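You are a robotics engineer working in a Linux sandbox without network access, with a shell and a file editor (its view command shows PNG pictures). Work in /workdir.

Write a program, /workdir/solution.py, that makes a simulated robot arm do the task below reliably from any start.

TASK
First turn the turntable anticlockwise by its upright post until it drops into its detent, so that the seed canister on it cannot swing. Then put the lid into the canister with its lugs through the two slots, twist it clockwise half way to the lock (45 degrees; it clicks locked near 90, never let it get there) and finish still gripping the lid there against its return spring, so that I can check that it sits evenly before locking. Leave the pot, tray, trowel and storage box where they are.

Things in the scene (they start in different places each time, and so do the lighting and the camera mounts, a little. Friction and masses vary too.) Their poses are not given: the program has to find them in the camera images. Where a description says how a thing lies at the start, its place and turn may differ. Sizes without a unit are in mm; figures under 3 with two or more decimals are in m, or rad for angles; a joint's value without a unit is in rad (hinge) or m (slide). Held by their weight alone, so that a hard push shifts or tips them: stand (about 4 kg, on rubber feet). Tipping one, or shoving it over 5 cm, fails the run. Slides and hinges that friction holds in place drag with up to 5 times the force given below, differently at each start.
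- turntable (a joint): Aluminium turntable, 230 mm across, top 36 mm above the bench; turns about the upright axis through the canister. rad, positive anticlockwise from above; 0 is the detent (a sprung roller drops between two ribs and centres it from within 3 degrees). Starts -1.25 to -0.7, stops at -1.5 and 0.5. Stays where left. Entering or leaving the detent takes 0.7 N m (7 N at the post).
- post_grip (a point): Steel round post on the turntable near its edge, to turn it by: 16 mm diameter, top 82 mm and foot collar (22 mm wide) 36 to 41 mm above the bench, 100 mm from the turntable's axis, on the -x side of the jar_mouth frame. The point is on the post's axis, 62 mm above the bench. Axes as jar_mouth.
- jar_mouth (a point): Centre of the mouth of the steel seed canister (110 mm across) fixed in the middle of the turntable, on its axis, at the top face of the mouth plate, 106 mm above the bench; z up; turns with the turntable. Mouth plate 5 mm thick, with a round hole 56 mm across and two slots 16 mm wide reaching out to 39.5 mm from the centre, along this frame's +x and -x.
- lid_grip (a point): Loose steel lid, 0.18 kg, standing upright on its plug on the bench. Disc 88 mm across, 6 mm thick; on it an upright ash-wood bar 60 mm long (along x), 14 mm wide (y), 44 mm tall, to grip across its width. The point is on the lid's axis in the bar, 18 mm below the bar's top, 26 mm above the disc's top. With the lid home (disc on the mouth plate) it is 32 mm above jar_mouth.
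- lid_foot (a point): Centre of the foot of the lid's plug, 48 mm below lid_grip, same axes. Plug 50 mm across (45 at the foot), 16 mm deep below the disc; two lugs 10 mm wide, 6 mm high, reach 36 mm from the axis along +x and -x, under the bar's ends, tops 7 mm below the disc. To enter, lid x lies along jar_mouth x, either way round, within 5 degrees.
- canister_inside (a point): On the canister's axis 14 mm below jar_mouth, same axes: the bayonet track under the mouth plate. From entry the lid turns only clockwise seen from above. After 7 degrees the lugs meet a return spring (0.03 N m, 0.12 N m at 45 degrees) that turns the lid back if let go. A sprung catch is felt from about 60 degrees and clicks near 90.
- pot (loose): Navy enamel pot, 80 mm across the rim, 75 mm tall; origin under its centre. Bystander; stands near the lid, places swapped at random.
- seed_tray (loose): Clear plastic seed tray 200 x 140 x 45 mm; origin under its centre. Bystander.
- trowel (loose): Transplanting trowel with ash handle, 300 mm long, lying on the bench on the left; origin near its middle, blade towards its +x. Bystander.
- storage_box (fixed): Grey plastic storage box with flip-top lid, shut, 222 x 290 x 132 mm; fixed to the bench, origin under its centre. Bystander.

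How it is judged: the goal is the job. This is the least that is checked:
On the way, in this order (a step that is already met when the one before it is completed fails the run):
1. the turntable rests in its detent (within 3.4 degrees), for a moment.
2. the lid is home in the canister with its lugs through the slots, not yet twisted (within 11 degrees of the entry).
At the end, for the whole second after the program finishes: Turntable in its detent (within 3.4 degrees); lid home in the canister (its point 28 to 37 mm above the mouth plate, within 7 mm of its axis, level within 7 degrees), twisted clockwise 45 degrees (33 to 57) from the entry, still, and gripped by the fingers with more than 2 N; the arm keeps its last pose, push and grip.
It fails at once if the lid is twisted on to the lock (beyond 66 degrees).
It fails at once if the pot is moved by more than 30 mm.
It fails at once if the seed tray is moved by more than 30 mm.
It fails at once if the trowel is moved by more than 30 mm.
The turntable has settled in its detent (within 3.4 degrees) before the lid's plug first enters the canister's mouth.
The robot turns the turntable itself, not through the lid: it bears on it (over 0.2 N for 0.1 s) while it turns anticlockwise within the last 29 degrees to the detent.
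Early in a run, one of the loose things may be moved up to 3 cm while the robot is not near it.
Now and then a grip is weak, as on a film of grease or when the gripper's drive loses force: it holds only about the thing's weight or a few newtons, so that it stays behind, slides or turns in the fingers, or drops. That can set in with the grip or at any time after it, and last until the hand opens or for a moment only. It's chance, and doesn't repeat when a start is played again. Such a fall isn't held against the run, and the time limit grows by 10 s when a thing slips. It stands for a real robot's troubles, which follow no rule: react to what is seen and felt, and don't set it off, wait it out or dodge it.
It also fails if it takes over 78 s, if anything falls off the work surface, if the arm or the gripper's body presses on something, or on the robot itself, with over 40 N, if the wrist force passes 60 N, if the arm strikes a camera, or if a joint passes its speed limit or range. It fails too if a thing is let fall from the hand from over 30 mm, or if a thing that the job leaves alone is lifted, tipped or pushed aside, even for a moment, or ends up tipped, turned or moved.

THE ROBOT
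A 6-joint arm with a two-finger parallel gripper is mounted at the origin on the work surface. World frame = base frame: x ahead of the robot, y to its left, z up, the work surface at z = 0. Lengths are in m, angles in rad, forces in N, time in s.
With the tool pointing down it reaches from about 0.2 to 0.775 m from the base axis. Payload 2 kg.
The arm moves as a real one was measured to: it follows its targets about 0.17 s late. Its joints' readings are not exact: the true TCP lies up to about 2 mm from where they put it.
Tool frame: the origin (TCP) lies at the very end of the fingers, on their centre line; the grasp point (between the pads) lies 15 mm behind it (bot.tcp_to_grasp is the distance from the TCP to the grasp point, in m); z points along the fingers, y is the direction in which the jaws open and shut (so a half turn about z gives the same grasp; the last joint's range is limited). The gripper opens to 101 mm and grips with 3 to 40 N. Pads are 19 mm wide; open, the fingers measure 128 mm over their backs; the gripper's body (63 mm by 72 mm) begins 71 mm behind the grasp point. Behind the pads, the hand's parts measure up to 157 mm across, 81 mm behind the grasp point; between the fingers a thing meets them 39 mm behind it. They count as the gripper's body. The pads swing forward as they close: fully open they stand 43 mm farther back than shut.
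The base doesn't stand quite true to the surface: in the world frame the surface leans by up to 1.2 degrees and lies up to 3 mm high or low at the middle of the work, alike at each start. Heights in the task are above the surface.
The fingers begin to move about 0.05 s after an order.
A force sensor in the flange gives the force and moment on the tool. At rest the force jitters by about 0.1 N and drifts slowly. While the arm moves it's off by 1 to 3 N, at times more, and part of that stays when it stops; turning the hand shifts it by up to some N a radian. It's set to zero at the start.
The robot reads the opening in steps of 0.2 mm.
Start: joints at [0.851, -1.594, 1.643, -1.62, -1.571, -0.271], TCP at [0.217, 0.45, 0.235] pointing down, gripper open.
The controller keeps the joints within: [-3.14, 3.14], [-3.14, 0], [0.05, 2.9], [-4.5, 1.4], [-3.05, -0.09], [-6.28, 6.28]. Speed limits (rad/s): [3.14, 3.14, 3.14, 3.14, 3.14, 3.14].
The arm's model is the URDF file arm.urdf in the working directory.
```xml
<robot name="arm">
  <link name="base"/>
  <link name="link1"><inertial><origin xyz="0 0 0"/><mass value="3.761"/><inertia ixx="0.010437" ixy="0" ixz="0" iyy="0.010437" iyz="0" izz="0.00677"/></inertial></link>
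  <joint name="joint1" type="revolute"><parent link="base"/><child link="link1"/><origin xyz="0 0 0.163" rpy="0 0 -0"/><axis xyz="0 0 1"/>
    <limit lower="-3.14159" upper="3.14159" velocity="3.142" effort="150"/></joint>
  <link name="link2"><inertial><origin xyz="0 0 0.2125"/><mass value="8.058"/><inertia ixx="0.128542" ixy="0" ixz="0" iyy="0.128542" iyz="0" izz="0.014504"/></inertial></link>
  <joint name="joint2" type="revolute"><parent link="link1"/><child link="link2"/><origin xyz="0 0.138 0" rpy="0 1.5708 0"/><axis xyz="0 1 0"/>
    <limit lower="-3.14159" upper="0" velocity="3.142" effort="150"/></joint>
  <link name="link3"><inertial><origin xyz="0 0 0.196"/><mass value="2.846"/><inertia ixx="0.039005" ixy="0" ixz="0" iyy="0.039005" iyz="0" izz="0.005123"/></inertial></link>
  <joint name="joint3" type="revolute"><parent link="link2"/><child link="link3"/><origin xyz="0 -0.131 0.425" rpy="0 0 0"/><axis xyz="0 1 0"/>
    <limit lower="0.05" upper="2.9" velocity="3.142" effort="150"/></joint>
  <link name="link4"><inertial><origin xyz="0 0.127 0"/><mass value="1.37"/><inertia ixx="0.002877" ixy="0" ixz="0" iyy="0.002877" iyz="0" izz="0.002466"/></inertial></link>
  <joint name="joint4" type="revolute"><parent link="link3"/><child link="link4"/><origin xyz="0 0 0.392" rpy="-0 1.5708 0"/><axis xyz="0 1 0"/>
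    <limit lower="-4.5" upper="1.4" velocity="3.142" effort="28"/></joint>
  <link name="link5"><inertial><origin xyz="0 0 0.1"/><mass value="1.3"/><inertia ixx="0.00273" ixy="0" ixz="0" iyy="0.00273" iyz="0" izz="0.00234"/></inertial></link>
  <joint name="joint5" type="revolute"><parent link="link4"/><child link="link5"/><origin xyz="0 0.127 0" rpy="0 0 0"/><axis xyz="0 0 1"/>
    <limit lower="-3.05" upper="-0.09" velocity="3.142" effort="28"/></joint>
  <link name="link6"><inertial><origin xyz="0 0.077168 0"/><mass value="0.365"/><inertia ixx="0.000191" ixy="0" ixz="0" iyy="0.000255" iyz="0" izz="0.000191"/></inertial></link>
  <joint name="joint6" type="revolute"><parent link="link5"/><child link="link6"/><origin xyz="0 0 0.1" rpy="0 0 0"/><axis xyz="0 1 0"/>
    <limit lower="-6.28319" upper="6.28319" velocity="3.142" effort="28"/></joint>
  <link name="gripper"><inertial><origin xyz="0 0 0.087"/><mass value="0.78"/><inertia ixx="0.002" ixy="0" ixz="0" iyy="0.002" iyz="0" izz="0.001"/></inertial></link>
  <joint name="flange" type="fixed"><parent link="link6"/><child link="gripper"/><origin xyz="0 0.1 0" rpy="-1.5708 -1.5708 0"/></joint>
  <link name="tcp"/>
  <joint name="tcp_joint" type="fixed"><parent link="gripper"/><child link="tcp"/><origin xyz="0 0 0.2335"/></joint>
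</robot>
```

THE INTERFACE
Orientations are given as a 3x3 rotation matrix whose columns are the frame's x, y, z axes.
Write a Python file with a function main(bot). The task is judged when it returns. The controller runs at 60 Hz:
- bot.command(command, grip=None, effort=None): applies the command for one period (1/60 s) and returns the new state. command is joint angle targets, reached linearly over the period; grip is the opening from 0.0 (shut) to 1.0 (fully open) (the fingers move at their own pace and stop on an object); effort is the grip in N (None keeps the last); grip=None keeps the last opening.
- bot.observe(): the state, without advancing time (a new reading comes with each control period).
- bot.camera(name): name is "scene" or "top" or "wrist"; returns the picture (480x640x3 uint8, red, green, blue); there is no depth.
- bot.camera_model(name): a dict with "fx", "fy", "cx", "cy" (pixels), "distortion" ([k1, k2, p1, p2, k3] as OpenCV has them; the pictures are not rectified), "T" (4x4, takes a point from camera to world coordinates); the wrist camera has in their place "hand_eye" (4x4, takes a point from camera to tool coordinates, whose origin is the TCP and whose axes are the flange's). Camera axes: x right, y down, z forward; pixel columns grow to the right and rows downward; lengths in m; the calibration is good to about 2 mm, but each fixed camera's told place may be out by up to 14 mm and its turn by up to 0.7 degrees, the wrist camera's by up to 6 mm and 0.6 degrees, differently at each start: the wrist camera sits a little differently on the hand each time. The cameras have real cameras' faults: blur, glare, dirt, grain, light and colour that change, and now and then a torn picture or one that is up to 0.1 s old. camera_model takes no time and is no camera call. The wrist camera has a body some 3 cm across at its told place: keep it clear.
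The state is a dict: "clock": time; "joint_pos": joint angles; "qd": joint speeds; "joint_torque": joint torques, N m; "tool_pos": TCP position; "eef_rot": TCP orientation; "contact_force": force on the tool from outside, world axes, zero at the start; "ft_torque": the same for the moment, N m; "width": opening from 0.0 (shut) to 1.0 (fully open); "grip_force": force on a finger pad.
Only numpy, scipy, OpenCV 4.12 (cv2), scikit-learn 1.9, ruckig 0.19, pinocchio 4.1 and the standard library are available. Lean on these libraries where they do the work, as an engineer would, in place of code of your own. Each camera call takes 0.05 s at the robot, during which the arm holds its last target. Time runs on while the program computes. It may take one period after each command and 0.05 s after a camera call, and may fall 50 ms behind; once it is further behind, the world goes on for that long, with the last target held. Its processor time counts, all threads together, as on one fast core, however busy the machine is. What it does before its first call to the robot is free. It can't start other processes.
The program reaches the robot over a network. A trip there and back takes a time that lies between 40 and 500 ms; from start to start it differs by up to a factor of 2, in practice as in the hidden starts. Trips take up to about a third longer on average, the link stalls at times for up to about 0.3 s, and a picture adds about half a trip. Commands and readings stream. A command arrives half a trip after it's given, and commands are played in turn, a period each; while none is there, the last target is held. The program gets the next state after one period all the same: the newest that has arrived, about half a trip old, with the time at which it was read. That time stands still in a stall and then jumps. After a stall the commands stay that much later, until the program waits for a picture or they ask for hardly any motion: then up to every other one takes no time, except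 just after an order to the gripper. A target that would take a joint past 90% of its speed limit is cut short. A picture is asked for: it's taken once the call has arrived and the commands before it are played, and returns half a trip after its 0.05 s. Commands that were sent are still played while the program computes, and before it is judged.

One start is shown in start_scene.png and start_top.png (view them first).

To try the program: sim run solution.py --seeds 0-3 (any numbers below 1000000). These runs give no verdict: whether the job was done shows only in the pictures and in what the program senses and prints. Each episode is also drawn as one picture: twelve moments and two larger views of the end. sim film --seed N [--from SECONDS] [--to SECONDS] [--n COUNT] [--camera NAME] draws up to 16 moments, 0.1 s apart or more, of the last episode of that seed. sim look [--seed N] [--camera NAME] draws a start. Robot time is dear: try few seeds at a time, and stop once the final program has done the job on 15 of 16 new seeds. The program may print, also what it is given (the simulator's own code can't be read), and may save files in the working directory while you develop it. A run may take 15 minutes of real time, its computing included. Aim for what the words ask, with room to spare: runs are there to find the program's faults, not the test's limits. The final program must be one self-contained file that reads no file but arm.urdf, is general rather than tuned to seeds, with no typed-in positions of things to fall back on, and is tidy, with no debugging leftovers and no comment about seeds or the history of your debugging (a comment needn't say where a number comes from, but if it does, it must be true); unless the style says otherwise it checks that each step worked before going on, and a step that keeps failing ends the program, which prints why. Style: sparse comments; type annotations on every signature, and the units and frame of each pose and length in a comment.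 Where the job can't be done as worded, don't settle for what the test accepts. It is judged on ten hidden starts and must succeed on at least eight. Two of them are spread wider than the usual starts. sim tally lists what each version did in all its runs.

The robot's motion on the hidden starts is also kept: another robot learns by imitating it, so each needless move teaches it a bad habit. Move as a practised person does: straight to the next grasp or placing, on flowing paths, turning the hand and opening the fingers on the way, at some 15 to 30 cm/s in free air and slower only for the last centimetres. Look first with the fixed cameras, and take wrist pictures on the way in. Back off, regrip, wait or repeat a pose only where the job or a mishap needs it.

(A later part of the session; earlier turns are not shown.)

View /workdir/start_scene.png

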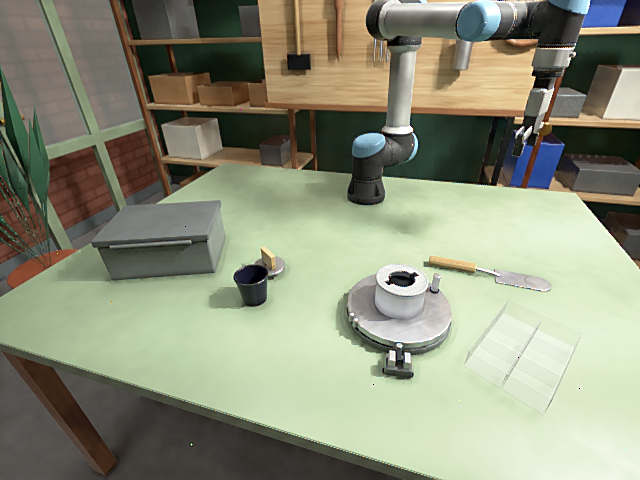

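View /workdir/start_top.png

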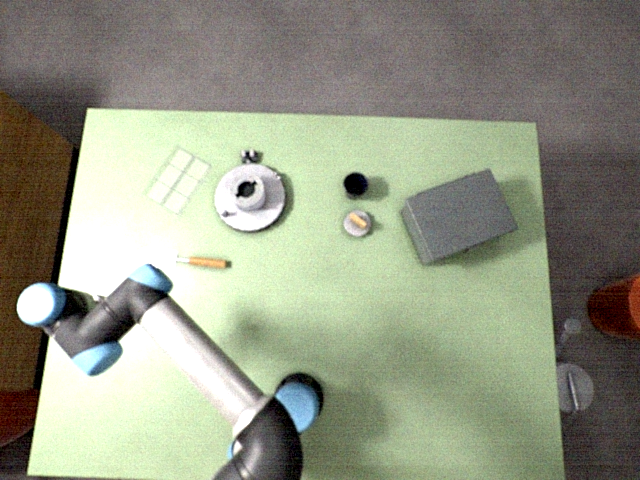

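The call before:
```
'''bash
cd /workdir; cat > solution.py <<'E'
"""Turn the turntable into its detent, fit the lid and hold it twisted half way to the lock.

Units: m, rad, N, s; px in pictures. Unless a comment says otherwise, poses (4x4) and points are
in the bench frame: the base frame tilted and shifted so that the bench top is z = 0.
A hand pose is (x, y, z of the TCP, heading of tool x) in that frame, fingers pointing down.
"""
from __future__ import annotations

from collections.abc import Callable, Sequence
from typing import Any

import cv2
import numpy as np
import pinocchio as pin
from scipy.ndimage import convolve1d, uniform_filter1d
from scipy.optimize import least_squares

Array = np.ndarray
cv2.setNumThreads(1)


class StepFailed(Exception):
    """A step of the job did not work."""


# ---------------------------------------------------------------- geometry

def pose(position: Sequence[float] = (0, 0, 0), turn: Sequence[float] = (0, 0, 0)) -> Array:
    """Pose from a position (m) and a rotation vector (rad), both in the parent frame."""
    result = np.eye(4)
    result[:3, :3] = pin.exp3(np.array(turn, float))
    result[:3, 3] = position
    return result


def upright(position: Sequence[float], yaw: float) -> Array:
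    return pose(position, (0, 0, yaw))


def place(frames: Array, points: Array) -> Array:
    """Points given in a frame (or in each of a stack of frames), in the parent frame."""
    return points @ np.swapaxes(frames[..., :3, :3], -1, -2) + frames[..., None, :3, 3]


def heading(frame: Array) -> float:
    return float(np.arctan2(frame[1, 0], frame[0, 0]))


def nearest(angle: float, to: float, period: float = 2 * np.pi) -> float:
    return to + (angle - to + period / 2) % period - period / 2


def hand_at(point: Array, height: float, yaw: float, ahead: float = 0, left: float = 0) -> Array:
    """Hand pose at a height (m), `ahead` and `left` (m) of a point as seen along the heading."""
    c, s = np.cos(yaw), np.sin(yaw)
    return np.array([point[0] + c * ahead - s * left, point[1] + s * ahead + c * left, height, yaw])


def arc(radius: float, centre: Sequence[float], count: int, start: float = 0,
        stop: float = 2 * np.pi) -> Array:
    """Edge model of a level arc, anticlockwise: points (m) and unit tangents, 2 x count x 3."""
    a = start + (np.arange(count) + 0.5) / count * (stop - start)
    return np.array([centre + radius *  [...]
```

```text
seed 0: ran (21.79 s, 0.08 s of it while the program computed)
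  peaks (forces smoothed over 0.04 s; joint_speed as a share of its limit): {'wrist_N': 17.21, 'joint_speed': 0.39}
  printed:
    survey [0.5792 0.0352 0.106 ] -0.4450589592585541 [ 0.4671 -0.3086  0.048 ] 1.3387742036767254 0.59082323
    hand [ 0.0017  0.0044 -0.0016] 0.9642857142857143
    jar [0.5765 0.0361 0.1051] -1.1391259320734497 0.7936507936507936 -0.34005895925855373 0.777585506439209
    post True 0.015342380952380953
    lid [ 0.4753 -0.3001  0.039 ] 1.309268272921003 0.8875
    bar True 0.013598928571428573
    held [ 0.0028 -0.0007  0.0186] [ 0.0191  0.0319 -0.0009] 0.7464788732394366
    jar2 [0.5791 0.0364 0.104 ] [ 0.0026  0.0004 -0.0011] 0.004908109773439473 0.7987012987012987
    seat True -0.001030446131664739 -0.0032459267632243133
seed 0 drawn, picture: /workdir/pics/film_13_0.png
3.04 [553.2  67.0 190.0] 69.0 F [ 0.6  1.2 -0.4] Mz 0.002 w 100.9 g 0.0 
3.15 [553.6  66.5 190.0] 69.0 F [ 0.1  0.6 -1.2] Mz 0.003 w 100.9 g 0.0 
3.30 [553.7  66.4 190.0] 69.0 F [ 0.2  0.8 -0.6] Mz -0.000 w 100.9 g 0.0 (0.36, 18.0)
3.38 [553.7  66.4 190.0] 69.0 F [ 0.2  0.6 -0.3] Mz -0.004 w 100.6 g 0.0 
3.48 [553.7  66.4 190.0] 69.0 F [ 0.1  0.9 -0.2] Mz 0.002 w 94.8 g 0.0 
3.58 [553.6  66.9 189.5] 69.4 F [-0.3  1.5 -0.3] Mz 0.008 w 84.9 g 0.0 
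3.68 [552.7  69.9 186.3] 71.7 F [-0.4  1.2  0.4] Mz -0.005 w 70.8 g 0.0 
3.77 [551.0  75.5 180.2] 76.0 F [-1.4  1.6  0.7] Mz 0.011 w 56.1 g 0.0 
3.88 [548.0  85.2 169.8] 83.3 F [-0.8  2.0 -0.2] Mz 0.012 w 37.7 g 0.0 
3.98 [544.7  95.8 158.4] 91.2 F [0.3 5.2 0.9] Mz 0.016 w 35.9 g 0.0 
4.08 [541.3 106.7 146.4] 99.4 F [-0.7  5.3 -0.0] Mz 0.020 w 35.9 g 0.0 
4.18 [538.3 116.3 133.9] 106.6 F [ 0.1  6.9 -0.3] Mz 0.013 w 35.9 g 0.0 
4.28 [536.3 122.6 120.5] 111.3 F [ 1.6  7.3 -0.4] Mz 0.006 w 35.9 g 0.0 
4.38 [535.4 125.4 106.2] 113.5 F [ 2.3  8.5 -0.5] Mz 0.008 w 35.9 g 0.0 
4.47 [535.1 126.4  92.7] 114.3 F [ 2.2  7.1 -0.7] Mz 0.005 w 35.9 g 0.0 
4.58 [534.9 126.7  77.6] 114.6 F [ 1.3  7.5 -0.3] Mz 0.006 w 35.9 g 0.0 
4.67 [534.7 126.8  66.8] 114.7 F [ 1.7  7.7 -0.6] Mz -0.002 w 35.9 g 0.0 
4.78 [534.6 126.9  58.2] 114.7 F [ 1.0  8.3 -0.4] Mz 0.005 w 35.9 g 0.0 
4.87 [534.6 126.9  53.5] 114.7 F [ 1.1  8.1 -0.5] Mz 0.015 w 35.9 g 0.0 (0.0, 18.0)
4.88 [534.6 126.9  52.9] 114.7 F [ 1.5  7.7 -0.4] Mz 0.004 w 35.9 g 0.0 
4.97 [534.6 126.9  51.1] 114.7 F [ 1.6  8.0 -1.2] Mz 0.003 w 34.0 g 0.0 
5.08 [534.7 126.9  50.3] 114.7 F [ 1.1  7.8 -0.4] Mz 0.005 w 21.4 g 0.0 
5.17 [534.9 127.0  50.5] 114.7 F [2.6 9.0 5.2] Mz 0.017 w 15.3 g 15.1 
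5.28 [535.0 127.0  50.5] 114.7 F [2.6 8.9 5.8] Mz 0.017 w 15.3 g 15.2 
5.38 [534.9 127.0  50.5] 114.8 F [2.7 8.1 5.9] Mz 0.015 w 15.3 g 15.2 
5.48 [534.5 126.8  50.5] 115.2 F [2.2 6.4 4.4] Mz -0.015 w 15.3 g 15.1 
5.58 [532.1 125.6  50.4] 116.7 F [2.8 6.7 4.0] Mz -0.010 w 15.3 g 15.1 
5.67 [527.9 123.3  50.4] 119.4 F [2.8 6.1 4.2] Mz 0.003 w 15.3 g 15.1 
5.78 [522.1 119.7  50.4] 123.3 F [3.1 7.1 3.4] Mz 0.001 w 15.3 g 15.1 
5.88 [516.0 115.2  50.4] 127.7 F [2.6 7.3 2.8] Mz 0.009 w 15.3 g 15.2 
5.97 [510.0 110.0  50.3] 132.2 F [2.9 7.3 2.8] Mz 0.011 w 15.3 g 15.3 
6.08 [503.9 103.9  50.4] 137.1 F [3.2 7.2 0.1] Mz 0.003 w 15.2 g 15.4 
6.17 [499.2  98.3  50.3] 141.3 F [2.0 8.4 0.8] Mz 0.022 w 15.2 g 15.5 
6.28 [494.7  92.1  50.3] 145.7 F [ 1.2  8.2 -1.3] Mz 0.011 w 15.2 g 15.6 
6.38 [491.3  86.5  50.3] 149.4 F [-1.4  8.1 -3.7] Mz 0.024 w 15.2 g 15.8 
6.48 [489.1  82.8  50.3] 152.3 F [-1.7  2.1 -6.3] Mz -0.077 w 15.2 g 16.7 
6.58 [487.5  79.6  50.3] 154.2 F [-1.8  5.6 -4.9] Mz -0.056 w 15.2 g 16.8 
6.68 [486.3  76.9  50.3] 155.8 F [-2.7  7.4 -5.0] Mz -0.035 w 15.2 g 16.8 
6.78 [485.2  74.3  50.3] 157.3 F [-1.8 10.3 -4.8] Mz -0.010 w 15.2 g 16.8 
6.88 [484.3  72.0  50.3] 158.6 F [-2.8 10.8 -4.5] Mz 0.012 w 15.2 g 16.8 
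6.98 [483.7  70.3  50.3] 159.6 F [-2.7  8.5 -6.4] Mz 0.004 w 15.2 g 16.7 
7.08 [483.6  70.0  50.3] 160.1 F [-4.2  4.3 -8.3] Mz -0.060 w 15.2 g 16.5 
7.18 [483.5  69.9  50.3] 160.4 F [-4.4  2.3 -8.7] Mz -0.092 w 15.2 g 16.5 
7.28 [483.6  69.8  50.4] 160.5 F [-5.1  1.7 -9.4] Mz -0.107 w 15.2 g 16.5 
7.38 [483.4  69.8  50.3] 160.5 F [-4.7  2.6 -8.4] Mz -0.104 w 15.2 g 16.6 
7.48 [483.4  69.8  50.3] 160.5 F [-4.5  2.6 -8.5] Mz -0.104 w 15.2 g 16.6 
7.52 [483.4  69.8  50.3] 160.5 F [-4.5  2.8 -8.5] Mz -0.102 w 15.2 g 16.6 (0.36, None)
7.58 [483.4  69.8  50.3] 160.5 F [-4.6  2.7 -8.4] Mz -0.098 w 15.2 g 16.6 
7.67 [482.3  69.5  50.0] 160.5 F [ 7.5 10.6 -0.5] Mz -0.041 w 23.4 g 0.0 
7.78 [482.3  69.4  50.0] 160.5 F [ 7.1 10.2 -0.5] Mz -0.041 w 35.4 g 0.0 
7.88 [482.3  69.4  50.0] 160.5 F [ 6.9 10.7 -0.5] Mz -0.044 w 35.9 g 0.0 
7.98 [482.2  69.4  50.1] 160.5 F [ 7.0 10.5 -0.9] Mz -0.045 w 35.9 g 0.0 
8.08 [482.1  69.4  52.3] 160.5 F [ 7.1 10.1 -1.3] Mz -0.043 w 35.9 g 0.0 
8.18 [482.0  69.4  61.1] 160.5 F [ 7.4 10.9 -1.5] Mz -0.042 w 35.9 g 0.0 
8.28 [482.3  69.4  76.9] 160.5 F [ 7.1 10.7 -1.0] Mz -0.056 w 35.9 g 0.0 
8.38 [482.8  68.9 101.8] 160.4 F [ 8.2 10.7  0.2] Mz -0.055 w 35.9 g 0.0 
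8.48 [482.8  65.1 124.1] 159.7 F [ 7.5 10.4  1.0] Mz -0.026 w 35.9 g 0.0 
8.58 [482.2  53.6 139.3] 157.3 F [ 7.2  9.7 -0.6] Mz -0.027 w 35.9 g 0.0 
8.68 [481.0  33.8 146.4] 153.3 F [ 6.6 10.7 -1.0] Mz -0.041 w 35.9 g 0.0 
8.78 [479.6   9.5 148.9] 148.3 F [4.6 9.4 0.0] Mz -0.033 w 35.9 g 0.0 
8.88 [478.2 -14.4 149.6] 143.5 F [ 5.4 10.3 -1.8] Mz -0.024 w 35.9 g 0.0 
8.97 [476.8 -41.1 149.9] 138.0 F [ 3.2 10.5  0.7] Mz -0.011 w 35.9 g 0.0 
9.08 [475.1 -70.1 150.0] 132.1 F [ 4.2 10.7  0.4] Mz -0.011 w 35.9 g 0.0 
9.18 [473.6 -97.1 150.0] 126.6 F [2.4 9.4 0.1] Mz 0.001 w 35.9 g 0.0 
9.28 [ 472.1 -124.0  150.0] 121.2 F [ 1.6  8.1 -0.4] Mz -0.003 w 35.9 g 0.0 
9.38 [ 470.7 -148.6  150.1] 116.1 F [1.7 8.1 0.1] Mz -0.001 w 35.9 g 0.0 
9.45 [ 469.6 -168.9  150.1] 112.0 F [1.2 6.9 0.4] Mz 0.005 w 35.9 g 0.0 
9.58 [ 467.5 -203.8  150.0] 105.0 F [-0.9  6.5 -0.1] Mz -0.000 w 35.9 g 0.0 
9.68 [ 466.2 -223.9  150.0] 100.8 F [ 0.9  5.0 -0.5] Mz 0.008 w 35.9 g 0.0 
9.78 [ 465.0 -247.1  150.1] 96.1 F [ 0.7  5.3 -0.4] Mz 0.016 w 35.9 g 0.0 
9.88 [ 463.6 -272.8  150.2] 90.9 F [-0.3  5.2 -0.6] Mz 0.015 w 35.9 g 0.0 
9.98 [ 462.2 -298.6  150.2] 85.6 F [ 0.4  4.6 -1.3] Mz 0.005 w 35.9 g 0.0 
10.08 [ 460.8 -320.4  150.1] 81.3 F [ 0.1  2.9 -0.1] Mz -0.006 w 35.9 g 0.0 
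10.18 [ 459.8 -333.1  150.0] 78.7 F [-1.1  2.6 -0.6] Mz 0.001 w 35.9 g 0.0 
10.28 [ 459.3 -339.7  149.9] 77.3 F [-0.7  2.1 -0.4] Mz 0.011 w 35.9 g 0.0 
10.38 [ 459.2 -341.6  150.0] 76.9 F [0.0 2.5 0.0] Mz -0.000 w 35.9 g 0.0 
10.48 [ 459.1 -342.4  150.0] 76.8 F [ 0.7  2.3 -0.4] Mz -0.001 w 35.9 g 0.0 
10.71 [ 459.1 -342.6  150.0] 76.7 F [ 0.3  2.5 -0.4] Mz 0.002 w 35.9 g 0.0 
10.81 [ 459.2 -342.5  149.9] 76.7 F [0.2 2.5 0.2] Mz 0.011 w 35.9 g 0.0 
10.91 [ 459.6 -341.5  148.8] 76.7 F [-0.3  1.7  0.0] Mz 0.007 w 35.9 g 0.0 
11.00 [ 461.3 -337.4  144.2] 76.5 F [-1.0  2.3 -0.2] Mz 0.013 w 35.9 g 0.0 
11.11 [ 465.6 -326.6  132.0] 76.0 F [-1.5  2.4 -0.2] Mz 0.008 w 35.9 g 0.0 
11.21 [ 470.3 -314.6  116.5] 75.6 F [ 0.8  2.6 -0.4] Mz 0.016 w 35.9 g 0.0 
11.30 [ 473.2 -306.6  101.5] 75.3 F [-0.1  2.5  0.4] Mz 0.006 w 35.9 g 0.0 
11.41 [ 474.8 -302.2   84.6] 75.1 F [-0.6  1.5 -1.2] Mz 0.009 w 35.9 g 0.0 
11.51 [ 475.3 -300.8   69.4] 75.1 F [ 0.1  1.9 -1.1] Mz 0.010 w 35.9 g 0.0 
11.61 [ 475.4 -300.4   55.0] 75.0 F [-0.6  2.8 -0.1] Mz 0.008 w 35.9 g 0.0 
11.71 [ 475.3 -300.2   42.6] 75.0 F [-0.3  1.6 -0.3] Mz 0.002 w 35.9 g 0.0 
11.80 [ 475.3 -300.1   34.0] 75.0 F [ 0.3  1.6 -0.4] Mz 0.002 w 35.9 g 0.0 
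11.90 [ 475.3 -300.0   28.2] 75.0 F [-0.2  1.0 -0.6] Mz 0.010 w 35.9 g 0.0 (0.0, 18.0)
12.00 [ 475.2 -300.0   25.4] 75.0 F [-0.5  1.8 -0.7] Mz 0.006 w 35.6 g 0.0 
12.11 [ 475.3 -300.0   24.4] 75.0 F [-0.3  1.8 -0.1] Mz 0.005 w 22.5 g 0.0 
12.20 [ 475.4 -300.2   24.3] 75.0 F [0.1 1.3 1.9] Mz 0.003 w 13.6 g 15.9 
12.31 [ 475.5 -300.2   24.3] 75.0 F [0.3 2.5 3.4] Mz -0.005 w 13.6 g 16.0 
12.41 [ 475.5 -300.2   24.3] 75.0 F [0.1 2.2 1.8] Mz 0.007 w 13.6 g 15.9 
12.51 [ 475.1 -299.9   25.0] 75.0 F [ 0.7  1.7 -3.4] Mz 0.001 w 13.6 g 15.7 
12.61 [ 475.0 -299.7   30.9] 75.0 F [ 0.2  2.2 -4.0] Mz 0.003 w 13.6 g 15.7 
12.71 [ 475.1 -299.8   45.7] 75.0 F [-0.6  1.8 -3.4] Mz -0.000 w 13.6 g 15.7 
12.80 [ 475.3 -300.1   65.7] 75.0 F [ 0.3  2.3 -3.2] Mz 0.005 w 13.6 g 15.7 
12.90 [ 475.7 -300.2   90.8] 75.1 F [-0.5  2.4 -3.4] Mz 0.016 w 13.6 g 15.7 
13.00 [ 476.5 -298.7  115.6] 75.7 F [-1.2  1.6 -1.5] Mz -0.013 w 13.6 g 15.7 
13.11 [ 480.0 -290.2  136.2] 78.6 F [-1.2  3.0 -1.7] Mz 0.002 w 13.6 g 15.7 
13.21 [ 486.7 -273.7  146.8] 84.0 F [-1.7  3.2 -2.1] Mz 0.009 w 13.6 g 15.7 
13.31 [ 495.6 -251.9  152.0] 91.3 F [-0.5  4.8 -2.9] Mz 0.015 w 13.6 g 15.7 
13.40 [ 504.5 -229.9  154.7] 98.5 F [ 0.5  6.1 -2.9] Mz 0.003 w 13.6 g 15.7 
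13.51 [ 515.4 -203.4  157.2] 107.4 F [ 1.5  7.0 -2.9] Mz 0.012 w 13.6 g 15.7 
13.60 [ 524.7 -180.6  159.1] 115.1 F [ 1.7  8.1 -3.5] Mz 0.006 w 13.6 g 15.7 
13.71 [ 535.7 -153.7  161.3] 124.1 F [ 2.4  9.3 -3.0] Mz 0.005 w 13.6 g 15.7 
13.80 [ 545.0 -130.9  163.1] 131.7 F [ 2.4 10.9 -1.7] Mz 0.002 w 13.6 g 15.7 
13.91 [ 556.1 -104.0  165.2] 140.7 F [ 3.8 11.4 -2.3] Mz -0.008 w 13.6 g 15.7 
14.01 [565.7 -80.3 167.1] 148.6 F [ 5.8 10.7 -2.1] Mz -0.021 w 13.6 g 15.7 
14.11 [573.1 -61.6 168.5] 154.8 F [ 6.8  9.5 -1.9] Mz -0.033 w 13.6 g 15.7 
14.20 [577.0 -51.6 169.3] 158.1 F [ 7.5 10.0 -3.0] Mz -0.046 w 13.6 g 15.7 
14.31 [578.9 -46.7 169.6] 159.8 F [ 7.4 10.7 -2.5] Mz -0.032 w 13.6 g 15.7 
14.41 [579.4 -45.2 169.7] 160.3 F [ 6.9 11.4 -2.5] Mz -0.032 w 13.6 g 15.7 
14.51 [579.6 -44.8 169.7] 160.4 F [ 7.2 11.3 -2.2] Mz -0.041 w 13.6 g 15.7 
14.73 [579.6 -44.6 169.8] 160.5 F [ 7.1 11.5 -2.9] Mz -0.029 w 13.6 g 15.7 
14.82 [579.7 -44.6 169.8] 160.5 F [ 7.2 11.5 -2.9] Mz -0.047 w 13.6 g 15.7 
14.93 [579.6 -44.3 169.7] 160.5 F [ 6.8 11.9 -3.2] Mz -0.050 w 13.6 g 15.7 
15.03 [579.7 -41.9 169.3] 160.5 F [ 7.3 12.0 -2.6] Mz -0.050 w 13.6 g 15.7 
15.13 [579.8 -34.2 167.9] 160.5 F [ 8.2 12.2 -2.7] Mz -0.043 w 13.6 g 15.7 
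15.22 [579.9 -23.8 166.0] 160.6 F [ 7.1 11.1 -2.5] Mz -0.044 w 13.6 g 15.7 
15.33 [580.1  -9.0 163.4] 160.6 F [ 7.9 11.0 -3.4] Mz -0.044 w 13.6 g 15.7 
15.43 [580.2   4.2 161.0] 160.7 F [ 5.9 10.8 -2.2] Mz -0.032 w 13.6 g 15.7 
15.53 [580.3  18.7 158.0] 160.7 F [ 7.6 11.2 -3.0] Mz -0.033 w 13.6 g 15.7 
15.63 [580.3  28.5 154.5] 160.8 F [ 6.9 10.2 -2.9] Mz -0.040 w 13.6 g 15.7 
15.73 [580.2  33.5 150.3] 160.8 F [ 6.6 10.6 -2.2] Mz -0.029 w 13.6 g 15.7 
15.83 [580.3  35.4 145.6] 160.8 F [ 7.9 11.1 -2.1] Mz -0.051 w 13.6 g 15.7 
15.93 [580.2  36.0 141.1] 160.8 F [ 7.4 10.0 -3.4] Mz -0.048 w 13.6 g 15.7 
16.02 [580.2  36.2 136.1] 160.8 F [ 6.6 11.6 -2.2] Mz -0.041 w 13.6 g 15.7 
16.13 [580.2  36.2 130.7] 160.8 F [ 7.7 11.1 -2.6] Mz -0.046 w 13.6 g 15.7 
16.23 [580.2  36.2 126.1] 160.8 F [ 7.6 10.8 -2.0] Mz -0.045 w 13.6 g 15.7 
16.32 [580.3  36.2 122.8] 160.8 F [ 8.1 11.4 -2.2] Mz -0.051 w 13.6 g 15.7 
16.40 [580.2  36.3 120.9] 160.8 F [ 7.9 11.6 -2.9] Mz -0.039 w 13.6 g 15.7 
16.52 [580.2  36.2 119.1] 160.8 F [ 7.1 10.7 -2.7] Mz -0.041 w 13.6 g 15.7 
16.62 [580.2  36.2 118.3] 160.8 F [ 7.5 10.7 -2.7] Mz -0.050 w 13.6 g 15.7 
16.73 [580.2  36.2 117.6] 160.8 F [ 7.6 10.5 -3.1] Mz -0.043 w 13.6 g 15.7 
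16.83 [580.2  36.3 116.8] 160.8 F [ 7.4 10.7 -2.9] Mz -0.040 w 13.6 g 15.7 
16.93 [580.4  36.2 116.4] 160.8 F [ 8.5 11.6  5.4] Mz -0.045 w 13.6 g 16.9 
17.03 [580.6  36.2 115.9] 160.8 F [ 8.4 11.8  7.0] Mz -0.040 w 13.6 g 17.0 
17.13 [580.7  36.1 115.3] 160.8 F [ 8.0 11.4  7.1] Mz -0.045 w 13.6 g 17.1 
17.23 [580.7  36.1 115.2] 160.8 F [ 7.2 11.6  5.0] Mz -0.053 w 13.6 g 16.8 
17.33 [580.5  36.2 115.3] 160.8 F [ 7.1 11.1 -1.8] Mz -0.047 w 13.6 g 15.9 
17.39 [580.3  36.3 115.5] 160.8 F [ 6.7 11.6 -2.4] Mz -0.040 w 13.6 g 15.7 (0.0, 35.0)
17.43 [580.2  36.3 115.6] 160.8 F [ 6.8 11.5 -4.3] Mz -0.041 w 13.1 g 38.1 
17.53 [580.2  36.2 116.0] 160.8 F [ 7.2 12.1 -3.5] Mz -0.041 w 13.1 g 37.2 
17.63 [580.2  36.3 116.2] 160.8 F [ 7.5 11.8 -3.6] Mz -0.040 w 13.1 g 37.2 
17.73 [580.2  36.2 116.2] 160.8 F [ 7.6 11.8 -3.7] Mz -0.050 w 13.1 g 37.2 
17.83 [580.2  36.3 116.2] 160.8 F [ 7.9 11.8 -3.6] Mz -0.044 w 13.1 g 37.2 
17.93 [580.2  36.2 116.2] 160.8 F [ 7.6 11.7 -3.2] Mz -0.039 w 13.1 g 37.2 
18.02 [580.2  36.3 116.2] 160.8 F [ 7.4 11.7 -3.1] Mz -0.041 w 13.1 g 37.2 
18.13 [580.2  36.3 116.2] 160.8 F [ 7.7 11.7 -3.2] Mz -0.047 w 13.1 g 37.2 
18.23 [580.2  36.2 116.2] 160.4 F [ 7.6 12.3 -3.2] Mz -0.040 w 13.1 g 37.2 
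18.33 [580.2  36.2 116.2] 158.7 F [ 6.3 11.6 -2.7] Mz -0.024 w 13.1 g 37.2 
18.43 [580.2  36.1 116.2] 156.2 F [ 7.2 10.9 -1.9] Mz -0.031 w 13.1 g 37.2 
18.53 [580.1  36.0 116.2] 152.4 F [ 6.2 11.4 -1.6] Mz -0.004 w 13.1 g 37.4 
18.63 [580.1  35.9 116.2] 148.5 F [ 6.0 11.2 -3.2] Mz 0.009 w 13.1 g 37.4 
18.73 [580.0  35.8 116.2] 144.9 F [ 5.7 11.8 -2.9] Mz 0.023 w 13.1 g 37.4 
18.83 [580.0  35.7 116.2] 140.5 F [ 5.1 11.2 -2.2] Mz 0.044 w 13.1 g 37.4 
18.93 [579.9  35.6 116.2] 136.5 F [ 3.9 11.2 -2.7] Mz 0.058 w 13.1 g 37.4 
19.03 [579.8  35.5 116.2] 132.5 F [ 3.2 11.5 -2.0] Mz 0.065 w 13.1 g 37.5 
19.12 [579.7  35.4 116.1] 128.9 F [ 2.7 12.2 -1.6] Mz 0.080 w 13.1 g 37.5 
19.23 [579.6  35.3 116.2] 124.5 F [ 2.9 11.7 -1.6] Mz 0.097 w 13.1 g 37.5 
19.32 [579.6  35.2 116.1] 121.1 F [ 1.4 11.7 -2.4] Mz 0.108 w 13.1 g 37.5 
19.43 [579.5  35.2 116.1] 118.1 F [ 1.5 10.8 -1.8] Mz 0.111 w 13.1 g 37.5 
19.53 [579.4  35.2 116.1] 116.7 F [ 1.0 10.5 -1.7] Mz 0.114 w 13.1 g 37.5 
19.63 [579.4  35.1 116.1] 116.1 F [ 1.4 10.0 -1.5] Mz 0.113 w 13.1 g 37.5 
19.73 [579.4  35.1 116.1] 115.9 F [ 1.1 10.4 -1.0] Mz 0.110 w 13.1 g 37.5 
19.83 [579.4  35.1 116.1] 115.8 F [ 1.2 10.5 -1.4] Mz 0.123 w 13.1 g 37.5 
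19.93 [579.4  35.1 116.1] 115.8 F [ 1.4 10.5 -1.8] Mz 0.119 w 13.1 g 37.5 
20.03 [579.4  35.1 116.1] 115.8 F [ 0.9 10.5 -1.4] Mz 0.120 w 13.1 g 37.5 
20.13 [579.4  35.1 116.1] 115.8 F [ 1.3 10.7 -1.2] Mz 0.115 w 13.1 g 37.5 
20.23 [579.4  35.1 116.1] 115.8 F [ 1.0 10.4 -1.5] Mz 0.112 w 13.1 g 37.5 
20.33 [579.4  35.1 116.1] 115.8 F [ 1.2 10.5 -1.3] Mz 0.113 w 13.1 g 37.5
```

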